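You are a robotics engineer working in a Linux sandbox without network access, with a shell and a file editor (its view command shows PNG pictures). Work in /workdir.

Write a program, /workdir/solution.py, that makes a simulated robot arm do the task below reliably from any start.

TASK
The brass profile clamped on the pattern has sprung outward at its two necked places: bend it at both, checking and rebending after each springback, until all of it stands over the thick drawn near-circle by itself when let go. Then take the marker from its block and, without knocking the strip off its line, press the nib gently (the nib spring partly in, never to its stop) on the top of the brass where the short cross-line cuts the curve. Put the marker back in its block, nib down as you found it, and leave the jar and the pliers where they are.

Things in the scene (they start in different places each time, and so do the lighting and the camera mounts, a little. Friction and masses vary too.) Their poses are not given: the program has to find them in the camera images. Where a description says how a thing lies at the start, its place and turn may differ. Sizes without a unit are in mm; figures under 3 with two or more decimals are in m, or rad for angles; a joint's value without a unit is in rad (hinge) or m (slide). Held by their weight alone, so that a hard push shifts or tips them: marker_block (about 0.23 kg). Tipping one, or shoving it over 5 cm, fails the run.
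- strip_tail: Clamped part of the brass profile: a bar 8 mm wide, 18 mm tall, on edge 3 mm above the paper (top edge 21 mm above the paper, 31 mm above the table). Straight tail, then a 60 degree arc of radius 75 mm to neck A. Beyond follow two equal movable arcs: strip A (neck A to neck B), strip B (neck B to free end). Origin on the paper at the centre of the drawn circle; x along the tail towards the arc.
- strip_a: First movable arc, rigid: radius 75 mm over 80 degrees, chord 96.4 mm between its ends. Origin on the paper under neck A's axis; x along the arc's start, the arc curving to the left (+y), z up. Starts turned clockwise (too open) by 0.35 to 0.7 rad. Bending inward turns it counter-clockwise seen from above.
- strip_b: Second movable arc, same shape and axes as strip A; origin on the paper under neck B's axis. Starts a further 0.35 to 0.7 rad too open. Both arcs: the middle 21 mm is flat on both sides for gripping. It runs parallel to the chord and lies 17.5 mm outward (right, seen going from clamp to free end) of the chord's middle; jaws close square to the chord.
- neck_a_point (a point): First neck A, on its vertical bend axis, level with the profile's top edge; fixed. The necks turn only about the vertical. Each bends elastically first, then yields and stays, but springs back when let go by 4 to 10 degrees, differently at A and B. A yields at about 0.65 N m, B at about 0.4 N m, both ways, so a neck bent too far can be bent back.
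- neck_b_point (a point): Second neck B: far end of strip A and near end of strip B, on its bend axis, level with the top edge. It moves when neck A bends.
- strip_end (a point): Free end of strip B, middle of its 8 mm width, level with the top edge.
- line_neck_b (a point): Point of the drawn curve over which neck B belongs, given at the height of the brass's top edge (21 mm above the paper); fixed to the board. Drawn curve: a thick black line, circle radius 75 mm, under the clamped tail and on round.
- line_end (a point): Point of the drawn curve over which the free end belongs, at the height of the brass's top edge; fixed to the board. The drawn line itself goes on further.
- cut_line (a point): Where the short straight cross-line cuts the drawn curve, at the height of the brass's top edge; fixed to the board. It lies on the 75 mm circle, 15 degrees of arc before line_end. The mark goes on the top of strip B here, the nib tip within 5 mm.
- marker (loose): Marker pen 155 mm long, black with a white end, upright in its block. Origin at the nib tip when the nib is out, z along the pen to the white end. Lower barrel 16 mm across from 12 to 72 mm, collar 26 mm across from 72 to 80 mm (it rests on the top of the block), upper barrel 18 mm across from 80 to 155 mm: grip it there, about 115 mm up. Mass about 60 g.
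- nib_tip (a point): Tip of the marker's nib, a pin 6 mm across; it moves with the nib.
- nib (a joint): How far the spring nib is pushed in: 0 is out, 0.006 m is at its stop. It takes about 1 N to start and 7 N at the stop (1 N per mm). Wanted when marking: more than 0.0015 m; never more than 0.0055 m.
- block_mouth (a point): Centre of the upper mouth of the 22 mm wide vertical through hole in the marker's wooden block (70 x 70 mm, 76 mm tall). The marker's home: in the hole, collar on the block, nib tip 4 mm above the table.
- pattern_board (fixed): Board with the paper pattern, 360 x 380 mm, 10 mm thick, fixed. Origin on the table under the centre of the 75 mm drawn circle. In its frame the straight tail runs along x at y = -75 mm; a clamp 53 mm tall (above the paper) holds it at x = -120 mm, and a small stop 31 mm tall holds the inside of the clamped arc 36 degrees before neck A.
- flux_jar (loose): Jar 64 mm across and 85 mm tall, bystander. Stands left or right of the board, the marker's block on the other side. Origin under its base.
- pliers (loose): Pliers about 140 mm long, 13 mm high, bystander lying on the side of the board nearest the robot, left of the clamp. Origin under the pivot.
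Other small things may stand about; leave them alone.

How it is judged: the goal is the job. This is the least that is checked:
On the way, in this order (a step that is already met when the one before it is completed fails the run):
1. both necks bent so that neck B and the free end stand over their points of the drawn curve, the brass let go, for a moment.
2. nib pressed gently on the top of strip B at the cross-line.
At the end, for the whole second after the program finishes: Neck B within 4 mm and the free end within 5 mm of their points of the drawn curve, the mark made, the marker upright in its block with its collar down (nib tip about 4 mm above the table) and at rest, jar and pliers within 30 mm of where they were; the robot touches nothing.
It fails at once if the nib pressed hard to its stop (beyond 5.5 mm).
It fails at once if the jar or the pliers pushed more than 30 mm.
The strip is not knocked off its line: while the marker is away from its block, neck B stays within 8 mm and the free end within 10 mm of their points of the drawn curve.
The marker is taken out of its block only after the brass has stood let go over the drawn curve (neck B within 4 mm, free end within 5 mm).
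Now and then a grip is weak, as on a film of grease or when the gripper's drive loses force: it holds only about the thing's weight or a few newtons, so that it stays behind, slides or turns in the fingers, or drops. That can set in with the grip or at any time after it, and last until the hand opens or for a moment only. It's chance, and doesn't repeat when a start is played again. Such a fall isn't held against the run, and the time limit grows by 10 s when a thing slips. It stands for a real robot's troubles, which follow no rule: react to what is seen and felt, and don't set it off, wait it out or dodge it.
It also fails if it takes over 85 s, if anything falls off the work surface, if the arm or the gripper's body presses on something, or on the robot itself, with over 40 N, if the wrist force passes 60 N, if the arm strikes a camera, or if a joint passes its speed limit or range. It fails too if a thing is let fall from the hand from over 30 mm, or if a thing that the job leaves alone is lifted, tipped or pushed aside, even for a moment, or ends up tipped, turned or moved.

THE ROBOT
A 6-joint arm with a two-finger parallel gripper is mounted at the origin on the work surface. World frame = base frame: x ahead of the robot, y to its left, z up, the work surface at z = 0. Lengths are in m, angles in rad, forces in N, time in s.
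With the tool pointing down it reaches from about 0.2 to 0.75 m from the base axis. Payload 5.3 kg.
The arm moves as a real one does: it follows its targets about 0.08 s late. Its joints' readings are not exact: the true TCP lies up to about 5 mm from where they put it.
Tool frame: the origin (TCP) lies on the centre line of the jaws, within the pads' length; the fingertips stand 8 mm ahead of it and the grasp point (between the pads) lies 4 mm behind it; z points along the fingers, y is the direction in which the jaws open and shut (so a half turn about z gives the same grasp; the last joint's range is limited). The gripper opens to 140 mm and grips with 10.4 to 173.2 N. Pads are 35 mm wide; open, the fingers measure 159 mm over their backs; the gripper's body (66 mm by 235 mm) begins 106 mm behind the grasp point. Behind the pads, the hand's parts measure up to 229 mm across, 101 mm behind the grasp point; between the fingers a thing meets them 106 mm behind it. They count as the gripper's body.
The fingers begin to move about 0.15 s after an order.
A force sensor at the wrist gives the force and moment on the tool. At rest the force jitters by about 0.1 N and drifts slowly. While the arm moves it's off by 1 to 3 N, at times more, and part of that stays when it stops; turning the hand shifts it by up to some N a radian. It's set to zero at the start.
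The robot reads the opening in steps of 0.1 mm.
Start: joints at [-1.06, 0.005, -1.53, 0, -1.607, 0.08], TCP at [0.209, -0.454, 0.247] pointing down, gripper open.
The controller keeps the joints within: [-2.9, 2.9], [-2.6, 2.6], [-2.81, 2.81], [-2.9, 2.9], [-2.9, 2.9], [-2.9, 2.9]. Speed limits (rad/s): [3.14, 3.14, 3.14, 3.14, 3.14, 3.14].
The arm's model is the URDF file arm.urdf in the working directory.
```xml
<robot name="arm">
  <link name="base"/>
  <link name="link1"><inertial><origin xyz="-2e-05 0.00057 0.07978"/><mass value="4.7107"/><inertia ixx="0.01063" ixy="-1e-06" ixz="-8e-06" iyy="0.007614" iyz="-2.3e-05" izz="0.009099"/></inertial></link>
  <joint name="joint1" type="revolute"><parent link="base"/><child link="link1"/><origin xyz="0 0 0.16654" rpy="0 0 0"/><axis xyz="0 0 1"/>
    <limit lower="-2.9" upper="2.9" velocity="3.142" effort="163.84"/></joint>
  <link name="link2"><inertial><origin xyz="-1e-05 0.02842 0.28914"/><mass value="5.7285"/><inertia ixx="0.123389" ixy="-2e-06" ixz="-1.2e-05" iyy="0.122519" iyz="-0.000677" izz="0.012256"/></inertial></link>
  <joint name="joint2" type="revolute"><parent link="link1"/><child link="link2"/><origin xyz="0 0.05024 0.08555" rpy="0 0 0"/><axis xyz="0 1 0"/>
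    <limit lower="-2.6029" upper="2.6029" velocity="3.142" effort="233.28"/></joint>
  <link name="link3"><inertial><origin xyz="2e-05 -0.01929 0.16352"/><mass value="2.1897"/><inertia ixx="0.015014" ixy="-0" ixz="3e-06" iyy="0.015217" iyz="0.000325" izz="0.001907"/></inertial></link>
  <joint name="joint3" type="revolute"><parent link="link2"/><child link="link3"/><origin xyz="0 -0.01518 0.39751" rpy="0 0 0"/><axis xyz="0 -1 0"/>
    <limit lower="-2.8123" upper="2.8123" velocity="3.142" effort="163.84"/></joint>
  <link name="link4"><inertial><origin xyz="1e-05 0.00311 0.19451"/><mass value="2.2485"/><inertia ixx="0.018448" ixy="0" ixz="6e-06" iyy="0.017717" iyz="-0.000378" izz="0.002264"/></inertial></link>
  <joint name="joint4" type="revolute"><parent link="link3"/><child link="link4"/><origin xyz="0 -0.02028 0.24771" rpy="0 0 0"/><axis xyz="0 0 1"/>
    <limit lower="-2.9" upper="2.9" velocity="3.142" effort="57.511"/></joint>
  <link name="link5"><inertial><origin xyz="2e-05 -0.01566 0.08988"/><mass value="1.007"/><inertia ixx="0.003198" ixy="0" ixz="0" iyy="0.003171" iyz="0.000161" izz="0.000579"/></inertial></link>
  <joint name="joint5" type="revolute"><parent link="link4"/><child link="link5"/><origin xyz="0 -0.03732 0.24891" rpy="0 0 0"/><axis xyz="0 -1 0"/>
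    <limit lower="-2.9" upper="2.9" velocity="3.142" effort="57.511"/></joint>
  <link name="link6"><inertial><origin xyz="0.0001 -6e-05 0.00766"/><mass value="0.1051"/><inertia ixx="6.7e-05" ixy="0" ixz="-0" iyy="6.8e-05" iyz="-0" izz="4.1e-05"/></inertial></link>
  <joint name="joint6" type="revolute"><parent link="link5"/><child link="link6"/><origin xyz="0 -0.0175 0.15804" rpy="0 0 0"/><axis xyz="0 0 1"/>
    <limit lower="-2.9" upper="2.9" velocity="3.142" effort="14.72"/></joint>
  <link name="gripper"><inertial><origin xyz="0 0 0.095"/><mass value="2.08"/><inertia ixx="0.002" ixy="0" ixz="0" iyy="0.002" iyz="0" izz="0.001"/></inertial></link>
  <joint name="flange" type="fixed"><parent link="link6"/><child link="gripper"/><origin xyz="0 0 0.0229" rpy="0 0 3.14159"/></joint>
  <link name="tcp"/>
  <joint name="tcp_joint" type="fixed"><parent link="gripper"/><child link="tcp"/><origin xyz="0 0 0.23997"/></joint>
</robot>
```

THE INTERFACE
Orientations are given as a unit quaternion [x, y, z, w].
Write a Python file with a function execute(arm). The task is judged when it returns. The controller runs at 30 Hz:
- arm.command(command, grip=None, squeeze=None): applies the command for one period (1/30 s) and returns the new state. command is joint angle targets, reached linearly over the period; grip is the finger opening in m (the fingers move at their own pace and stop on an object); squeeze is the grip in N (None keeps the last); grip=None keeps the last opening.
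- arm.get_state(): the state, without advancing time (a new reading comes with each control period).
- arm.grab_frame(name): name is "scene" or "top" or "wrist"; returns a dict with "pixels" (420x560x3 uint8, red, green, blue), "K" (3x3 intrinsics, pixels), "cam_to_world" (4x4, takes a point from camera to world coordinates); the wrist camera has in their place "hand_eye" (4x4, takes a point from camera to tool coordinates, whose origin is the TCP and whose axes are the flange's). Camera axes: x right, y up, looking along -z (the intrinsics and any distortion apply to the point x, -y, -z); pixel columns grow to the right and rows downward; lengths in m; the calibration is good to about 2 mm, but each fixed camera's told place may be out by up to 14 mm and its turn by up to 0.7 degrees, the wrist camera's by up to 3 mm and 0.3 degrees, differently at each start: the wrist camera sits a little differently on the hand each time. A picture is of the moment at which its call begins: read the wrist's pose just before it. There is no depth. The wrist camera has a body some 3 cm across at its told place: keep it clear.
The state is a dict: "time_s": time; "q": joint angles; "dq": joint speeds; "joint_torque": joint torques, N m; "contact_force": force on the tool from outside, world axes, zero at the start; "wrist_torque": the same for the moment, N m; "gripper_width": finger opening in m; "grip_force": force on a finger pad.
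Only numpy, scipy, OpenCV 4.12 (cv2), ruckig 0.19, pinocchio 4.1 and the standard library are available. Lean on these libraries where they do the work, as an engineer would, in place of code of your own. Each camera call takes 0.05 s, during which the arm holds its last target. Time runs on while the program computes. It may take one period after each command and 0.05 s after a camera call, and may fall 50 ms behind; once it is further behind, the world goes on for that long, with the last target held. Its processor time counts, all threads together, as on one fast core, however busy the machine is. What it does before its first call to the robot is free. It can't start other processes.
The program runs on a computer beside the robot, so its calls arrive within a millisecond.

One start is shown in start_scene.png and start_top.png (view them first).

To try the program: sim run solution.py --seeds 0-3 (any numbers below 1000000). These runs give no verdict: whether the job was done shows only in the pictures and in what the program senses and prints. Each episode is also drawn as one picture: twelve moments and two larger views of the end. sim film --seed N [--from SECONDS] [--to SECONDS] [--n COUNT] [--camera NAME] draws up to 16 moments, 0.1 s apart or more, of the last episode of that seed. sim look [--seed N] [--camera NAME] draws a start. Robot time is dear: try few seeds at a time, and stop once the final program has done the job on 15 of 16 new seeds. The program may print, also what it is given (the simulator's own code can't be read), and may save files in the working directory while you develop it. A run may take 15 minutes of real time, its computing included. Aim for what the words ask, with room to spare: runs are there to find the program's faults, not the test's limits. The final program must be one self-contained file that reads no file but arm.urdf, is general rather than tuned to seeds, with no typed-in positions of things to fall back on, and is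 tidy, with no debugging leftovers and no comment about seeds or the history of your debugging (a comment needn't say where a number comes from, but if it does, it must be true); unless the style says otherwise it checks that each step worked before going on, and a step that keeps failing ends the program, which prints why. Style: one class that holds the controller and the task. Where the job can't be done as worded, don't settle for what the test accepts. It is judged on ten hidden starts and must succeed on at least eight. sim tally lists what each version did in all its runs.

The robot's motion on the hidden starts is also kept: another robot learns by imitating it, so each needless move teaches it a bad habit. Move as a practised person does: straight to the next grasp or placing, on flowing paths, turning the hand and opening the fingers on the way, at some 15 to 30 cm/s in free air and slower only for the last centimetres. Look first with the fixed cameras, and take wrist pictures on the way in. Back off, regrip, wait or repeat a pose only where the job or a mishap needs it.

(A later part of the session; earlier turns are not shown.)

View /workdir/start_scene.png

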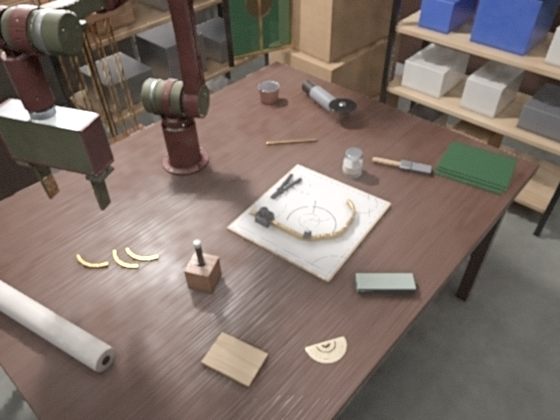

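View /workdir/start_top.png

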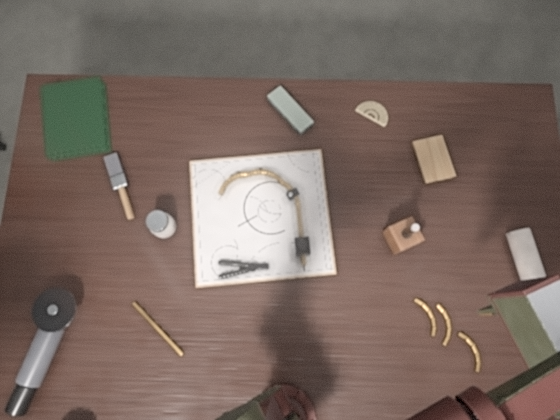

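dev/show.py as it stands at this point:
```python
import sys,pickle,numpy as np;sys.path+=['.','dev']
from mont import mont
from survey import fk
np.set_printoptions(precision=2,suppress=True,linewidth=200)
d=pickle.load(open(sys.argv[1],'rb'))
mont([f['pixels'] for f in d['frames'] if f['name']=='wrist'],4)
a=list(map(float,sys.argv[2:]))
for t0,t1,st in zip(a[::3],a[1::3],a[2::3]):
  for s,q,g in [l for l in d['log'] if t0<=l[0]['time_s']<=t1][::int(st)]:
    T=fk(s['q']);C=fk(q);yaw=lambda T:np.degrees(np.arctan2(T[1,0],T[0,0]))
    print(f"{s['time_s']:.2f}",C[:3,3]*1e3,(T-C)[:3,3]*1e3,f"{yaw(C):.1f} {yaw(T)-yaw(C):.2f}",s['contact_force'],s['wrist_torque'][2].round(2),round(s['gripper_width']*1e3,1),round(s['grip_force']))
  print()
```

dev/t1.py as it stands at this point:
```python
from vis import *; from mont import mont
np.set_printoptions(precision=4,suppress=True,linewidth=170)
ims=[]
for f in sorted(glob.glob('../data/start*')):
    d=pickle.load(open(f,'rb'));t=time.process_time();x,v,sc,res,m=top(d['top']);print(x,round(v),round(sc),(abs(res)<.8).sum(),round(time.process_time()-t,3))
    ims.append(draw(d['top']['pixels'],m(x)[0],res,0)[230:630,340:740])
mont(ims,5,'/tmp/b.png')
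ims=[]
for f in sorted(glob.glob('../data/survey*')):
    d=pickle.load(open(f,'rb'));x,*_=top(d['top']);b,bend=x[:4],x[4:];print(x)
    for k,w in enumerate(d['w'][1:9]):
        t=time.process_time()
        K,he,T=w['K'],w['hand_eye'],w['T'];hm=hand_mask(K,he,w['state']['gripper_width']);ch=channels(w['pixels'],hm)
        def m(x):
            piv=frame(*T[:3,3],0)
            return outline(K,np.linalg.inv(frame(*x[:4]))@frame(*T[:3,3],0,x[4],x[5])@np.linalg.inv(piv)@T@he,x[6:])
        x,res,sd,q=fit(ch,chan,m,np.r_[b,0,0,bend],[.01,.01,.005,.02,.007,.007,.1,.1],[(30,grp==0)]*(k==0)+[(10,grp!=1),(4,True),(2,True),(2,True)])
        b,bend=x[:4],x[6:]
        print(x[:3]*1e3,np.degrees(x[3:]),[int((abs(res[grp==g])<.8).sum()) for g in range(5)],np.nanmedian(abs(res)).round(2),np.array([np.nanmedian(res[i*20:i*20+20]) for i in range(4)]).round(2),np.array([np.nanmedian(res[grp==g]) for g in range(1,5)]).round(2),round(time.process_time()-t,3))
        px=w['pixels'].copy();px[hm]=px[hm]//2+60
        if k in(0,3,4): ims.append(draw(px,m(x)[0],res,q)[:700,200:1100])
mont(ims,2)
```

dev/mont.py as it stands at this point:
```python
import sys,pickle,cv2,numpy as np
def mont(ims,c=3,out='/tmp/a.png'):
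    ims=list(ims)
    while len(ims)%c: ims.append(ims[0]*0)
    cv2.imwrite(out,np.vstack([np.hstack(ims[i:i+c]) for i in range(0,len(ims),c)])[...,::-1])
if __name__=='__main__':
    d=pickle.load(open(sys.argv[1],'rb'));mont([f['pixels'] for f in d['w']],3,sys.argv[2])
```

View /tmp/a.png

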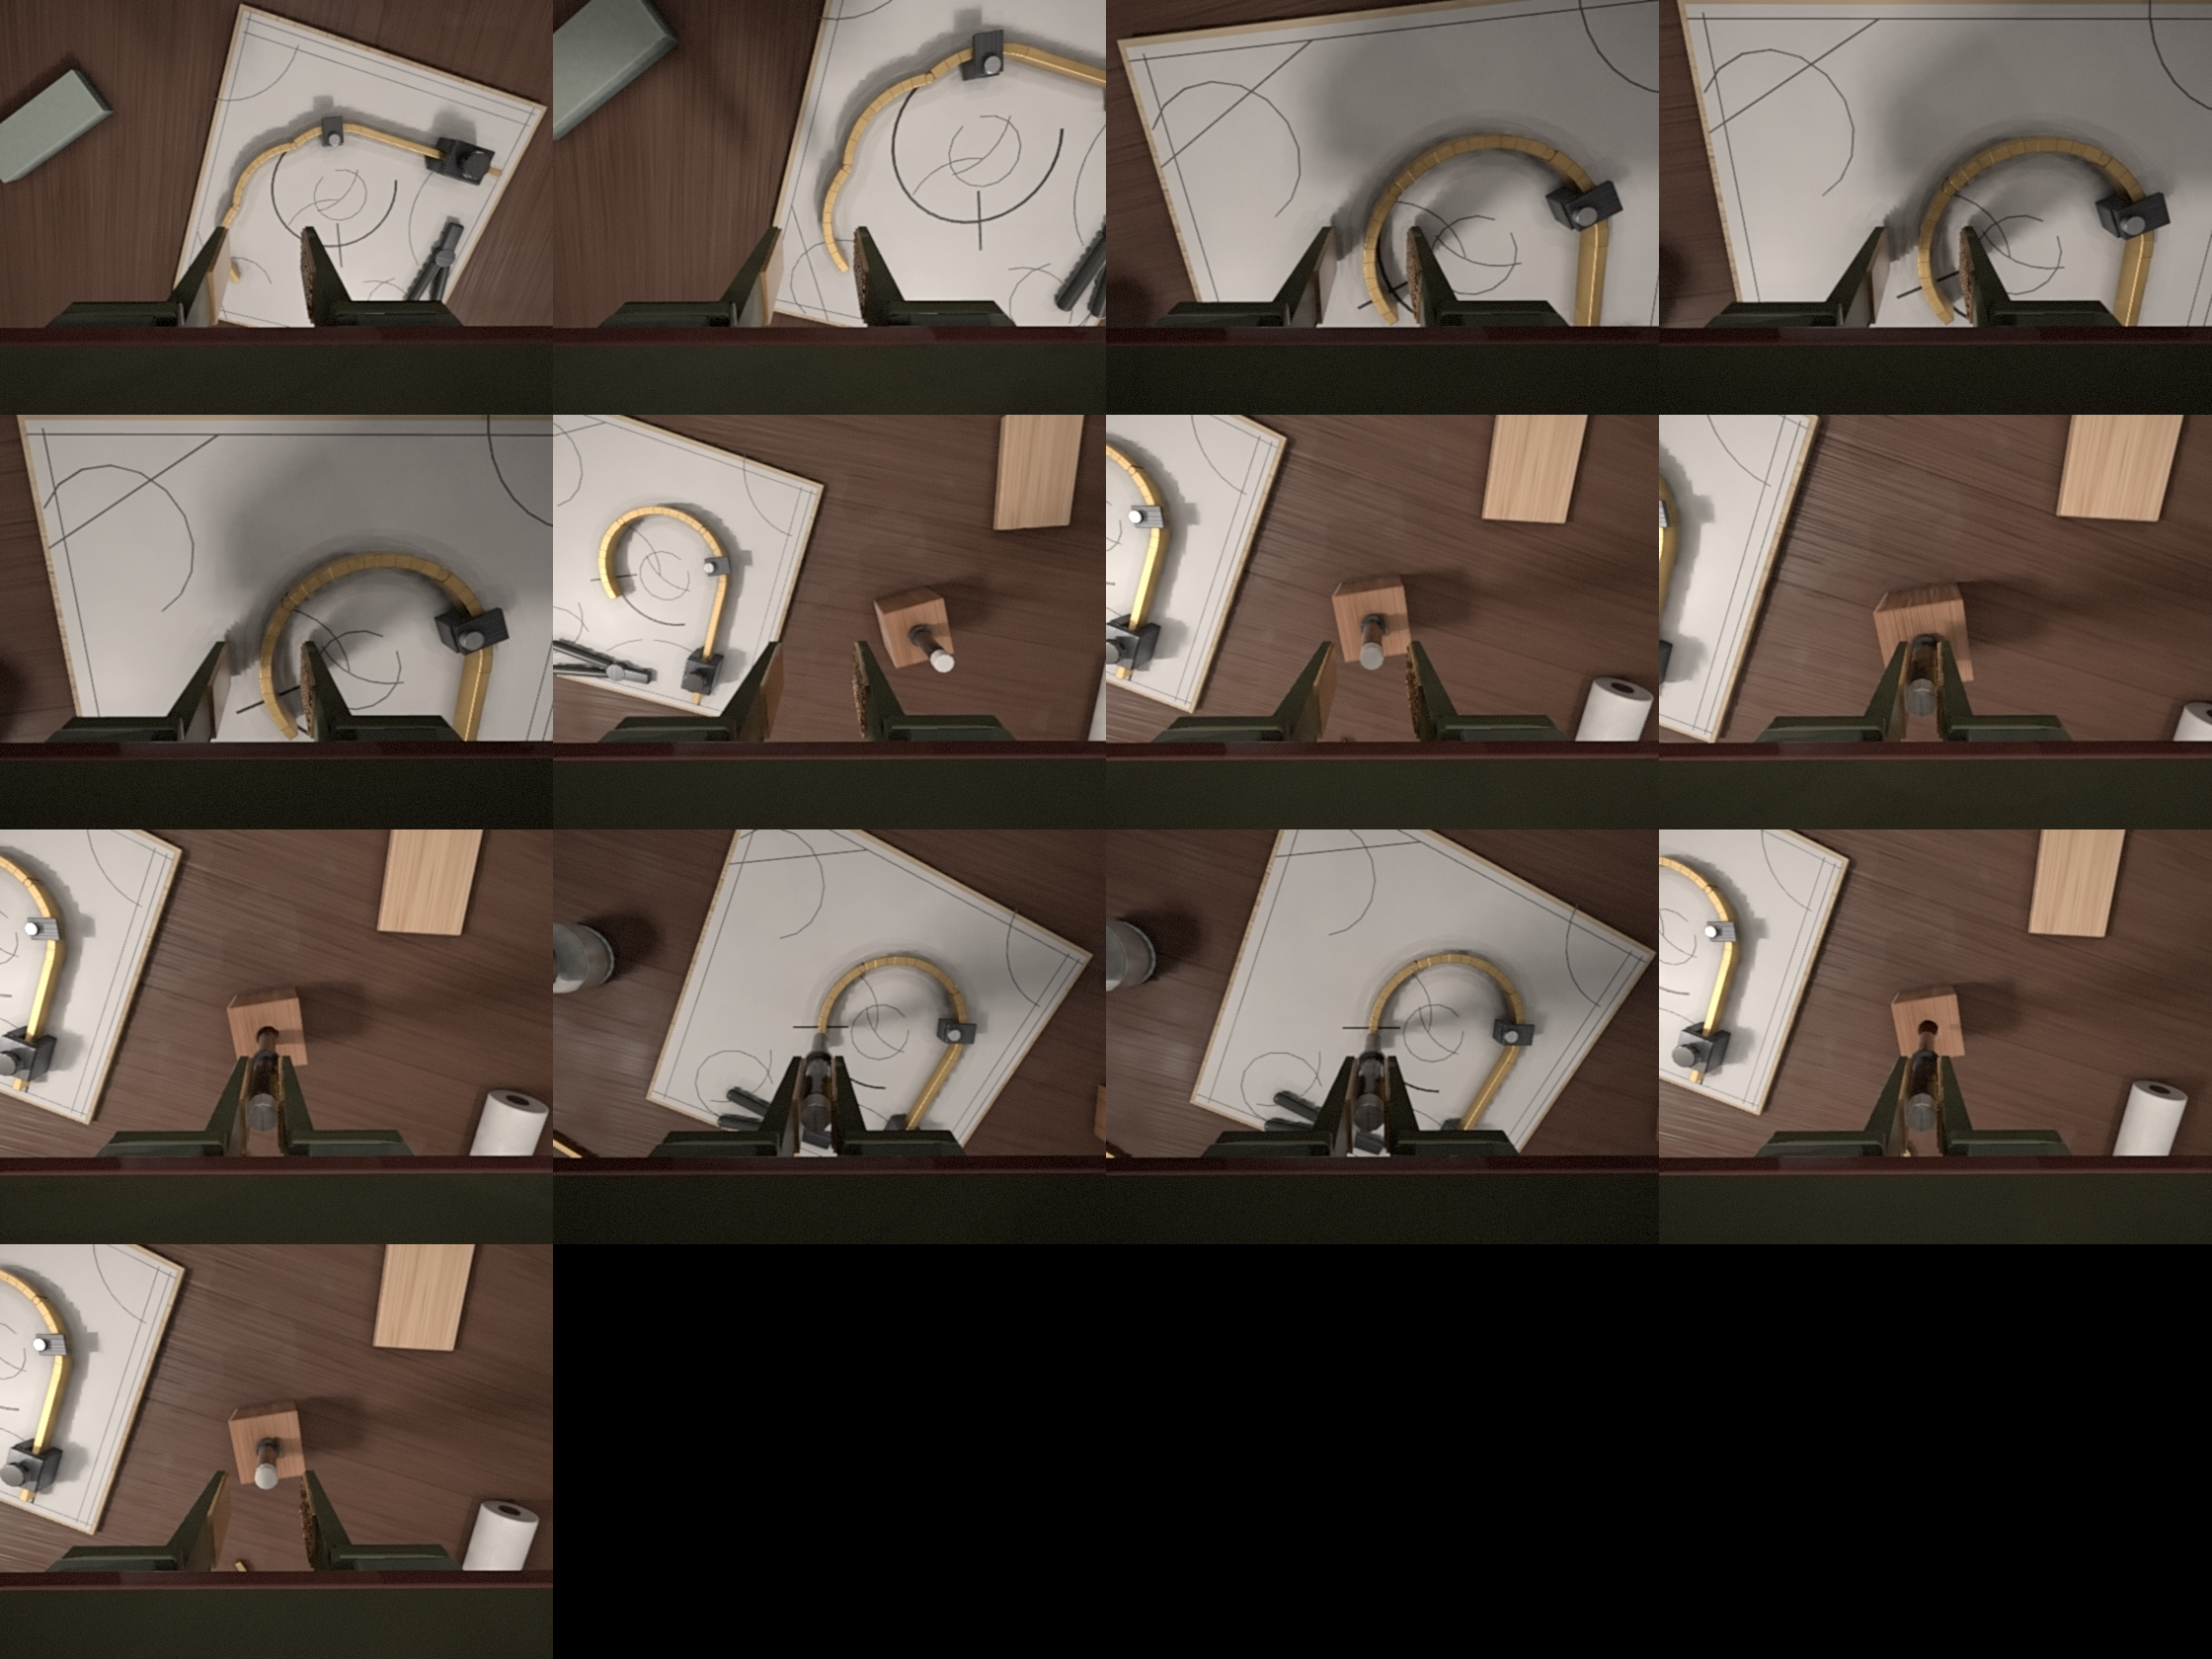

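```bash
cd /workdir; cat > dev/t6.py <<'E'
import sys,pickle,numpy as np,cv2
np.set_printoptions(precision=2,suppress=True,linewidth=200)
d=pickle.load(open(sys.argv[1],'rb'))
t=np.array([l[0]['time_s'] for l in d['log']]);q=np.array([l[0]['q'] for l in d['log']]);c=np.array([l[1] for l in d['log']])
lag=.07
cd=np.stack([np.interp(t-lag,t,c[:,j]) for j in range(6)],1);v=np.gradient(cd,t,axis=0)
im=np.full((1200,1900,3),255,'u1')
for j in range(6):
    y=100+200*j;cv2.line(im,(0,y),(1900,y),(200,200,200))
    for s,col in(((q-cd)[:,j]*1e4,(0,0,255)),(v[:,j]*200,(255,0,0))):
        cv2.polylines(im,[np.c_[t*60,y-s.clip(-99,99)].astype('i4')],False,col,1,cv2.LINE_AA)
for k in range(32): cv2.putText(im,str(k),(k*60,12),0,.4,(0,0,0))
cv2.imwrite('/tmp/b.png',im)
E
python3 dev/t6.py data/run_218811286.pkl;python3 dev/show.py data/run_218811286.pkl 24 25 3 27.5 31 3; python3 -c "
import pickle,cv2,numpy as np
d=pickle.load(open('data/run_218811286.pkl','rb'))
g=lambda im:(255*(im/255.)**.6).astype('u1')
cv2.imwrite('/tmp/a.png',np.hstack([cv2.resize(g(d['frames'][k]['pixels'][170:330,232:300]),None,fx=6,fy=6,interpolation=cv2.INTER_CUBIC)[...,::-1] for k in (8,9,10,11,12)]))"
```

View /tmp/b.png

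View /tmp/a.png

```text
24.02 [471.94  83.32 132.32] [0.21 0.08 0.59] 17.9 -0.01 [-6.1  -2.81  1.86] 0.06 17.3 40
24.12 [471.94  83.32 132.32] [0.16 0.07 0.31] 17.9 -0.01 [-5.81 -2.87  2.17] 0.05 17.3 40
24.22 [471.94  83.32 132.32] [0.11 0.06 0.16] 17.9 -0.01 [-5.65 -2.96  2.37] 0.07 17.3 40
24.32 [471.94  83.32 132.32] [0.08 0.04 0.07] 17.9 -0.01 [-5.74 -3.03  2.27] 0.07 17.3 40
24.42 [471.94  83.32 132.32] [0.06 0.04 0.02] 17.9 -0.01 [-5.7  -3.08  2.37] 0.04 17.3 40
24.57 [471.94  83.32 132.45] [ 0.04  0.04 -0.13] 17.9 -0.01 [-5.68 -3.08  2.33] 0.04 17.3 40
24.67 [471.94  83.32 134.4 ] [ 0.04  0.04 -2.08] 17.9 -0.01 [-5.74 -3.08  2.29] 0.05 17.3 40
24.77 [471.94  83.32 140.72] [-0.05  0.02 -8.22] 17.9 -0.01 [-4.78 -2.94 -0.43] 0.05 17.3 40
24.87 [471.94  83.32 152.09] [ -1.54  -0.38 -13.77] 17.9 -0.01 [-5.96 -3.11 -2.26] 0.06 17.3 40
24.97 [471.97  82.62 166.43] [ -1.8    0.26 -15.55] 17.9 -0.01 [-6.33 -3.03 -1.8 ] 0.07 17.3 40

27.52 [ 490.89 -303.13  158.52] [-0.06  0.18  6.08] 17.9 0.01 [-5.13 -2.65 -0.41] 0.06 17.3 40
27.62 [ 490.89 -303.13  149.52] [-0.06  0.18  5.9 ] 17.9 0.01 [-5.56 -3.01 -0.41] 0.05 17.3 40
27.72 [ 490.89 -303.13  140.52] [-0.03  0.16  5.84] 17.9 0.01 [-5.76 -2.9  -1.03] 0.06 17.3 40
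27.82 [ 490.89 -303.13  131.54] [0.   0.15 5.8 ] 17.9 0.01 [-5.4  -2.95 -0.55] 0.06 17.3 40
27.92 [ 490.89 -303.13  123.2 ] [0.   0.15 5.27] 17.9 0.01 [-5.17 -3.86 -1.2 ] 0.06 17.3 40
28.02 [ 490.89 -303.13  116.79] [-0.05  0.18  3.85] 17.9 0.01 [-5.23 -3.05 -1.28] 0.05 17.3 40
28.12 [ 490.89 -303.13  113.04] [-0.08  0.2   2.04] 17.9 0.01 [-5.77 -3.13 -1.26] 0.06 17.3 40
28.22 [ 490.89 -303.13  111.68] [-0.04  0.17  0.57] 17.9 0.01 [-5.95 -2.99 -1.36] 0.06 17.3 40
28.32 [ 490.89 -303.13  111.52] [0.03 0.12 0.2 ] 17.9 0.01 [-6.69 -2.57  2.63] 0.05 17.3 40
28.42 [ 490.89 -303.13  111.52] [0.11 0.08 0.2 ] 17.9 0.01 [-6.65 -2.7   2.84] 0.05 17.3 40
28.52 [ 490.89 -303.13  111.52] [ 0.31 -0.01  0.18] 17.9 0.01 [-5.69 -3.48 -0.09] 0.06 23.7 0
28.62 [ 490.89 -303.13  111.52] [ 0.37 -0.05  0.17] 17.9 0.01 [-5.74 -3.17 -0.32] 0.06 45.1 0
28.72 [ 490.89 -303.13  111.97] [ 0.38 -0.06 -0.27] 17.9 0.01 [-5.5  -3.27  0.15] 0.06 49.4 0
28.82 [ 490.89 -303.13  115.12] [ 0.37 -0.05 -3.42] 17.9 0.01 [-5.53 -3.38 -0.05] 0.04 49.9 0
28.92 [ 490.89 -303.13  123.22] [ -0.47   0.4  -10.73] 17.9 0.01 [-5.78 -3.3  -1.85] 0.06 49.9 0
29.02 [ 490.89 -303.13  136.19] [ -1.93   1.16 -16.19] 17.9 0.01 [-5.29 -2.8  -1.52] 0.06 49.9 0
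29.12 [ 490.89 -303.13  151.7 ] [ -1.34   0.85 -16.42] 17.9 0.01 [-4.62 -2.99 -0.36] 0.07 49.9 0
29.22 [ 490.89 -303.13  167.04] [ -0.33   0.32 -14.13] 17.9 0.01 [-5.14 -4.29  0.43] 0.05 49.9 0
29.32 [ 490.89 -303.13  179.53] [ -0.02   0.16 -10.99] 17.9 0.01 [-6.2  -3.66  1.32] 0.05 49.9 0
29.42 [ 490.89 -303.13  187.  ] [ 0.19  0.04 -6.22] 17.9 0.01 [-5.75 -3.6   2.09] 0.05 49.9 0
29.52 [ 490.89 -303.13  189.69] [ 0.26  0.01 -2.25] 17.9 0.01 [-6.05 -2.47  0.87] 0.05 49.9 0
29.62 [ 490.89 -303.13  190.  ] [ 0.11  0.09 -0.58] 17.9 0.01 [-6.01 -2.92 -0.03] 0.05 49.9 0
```

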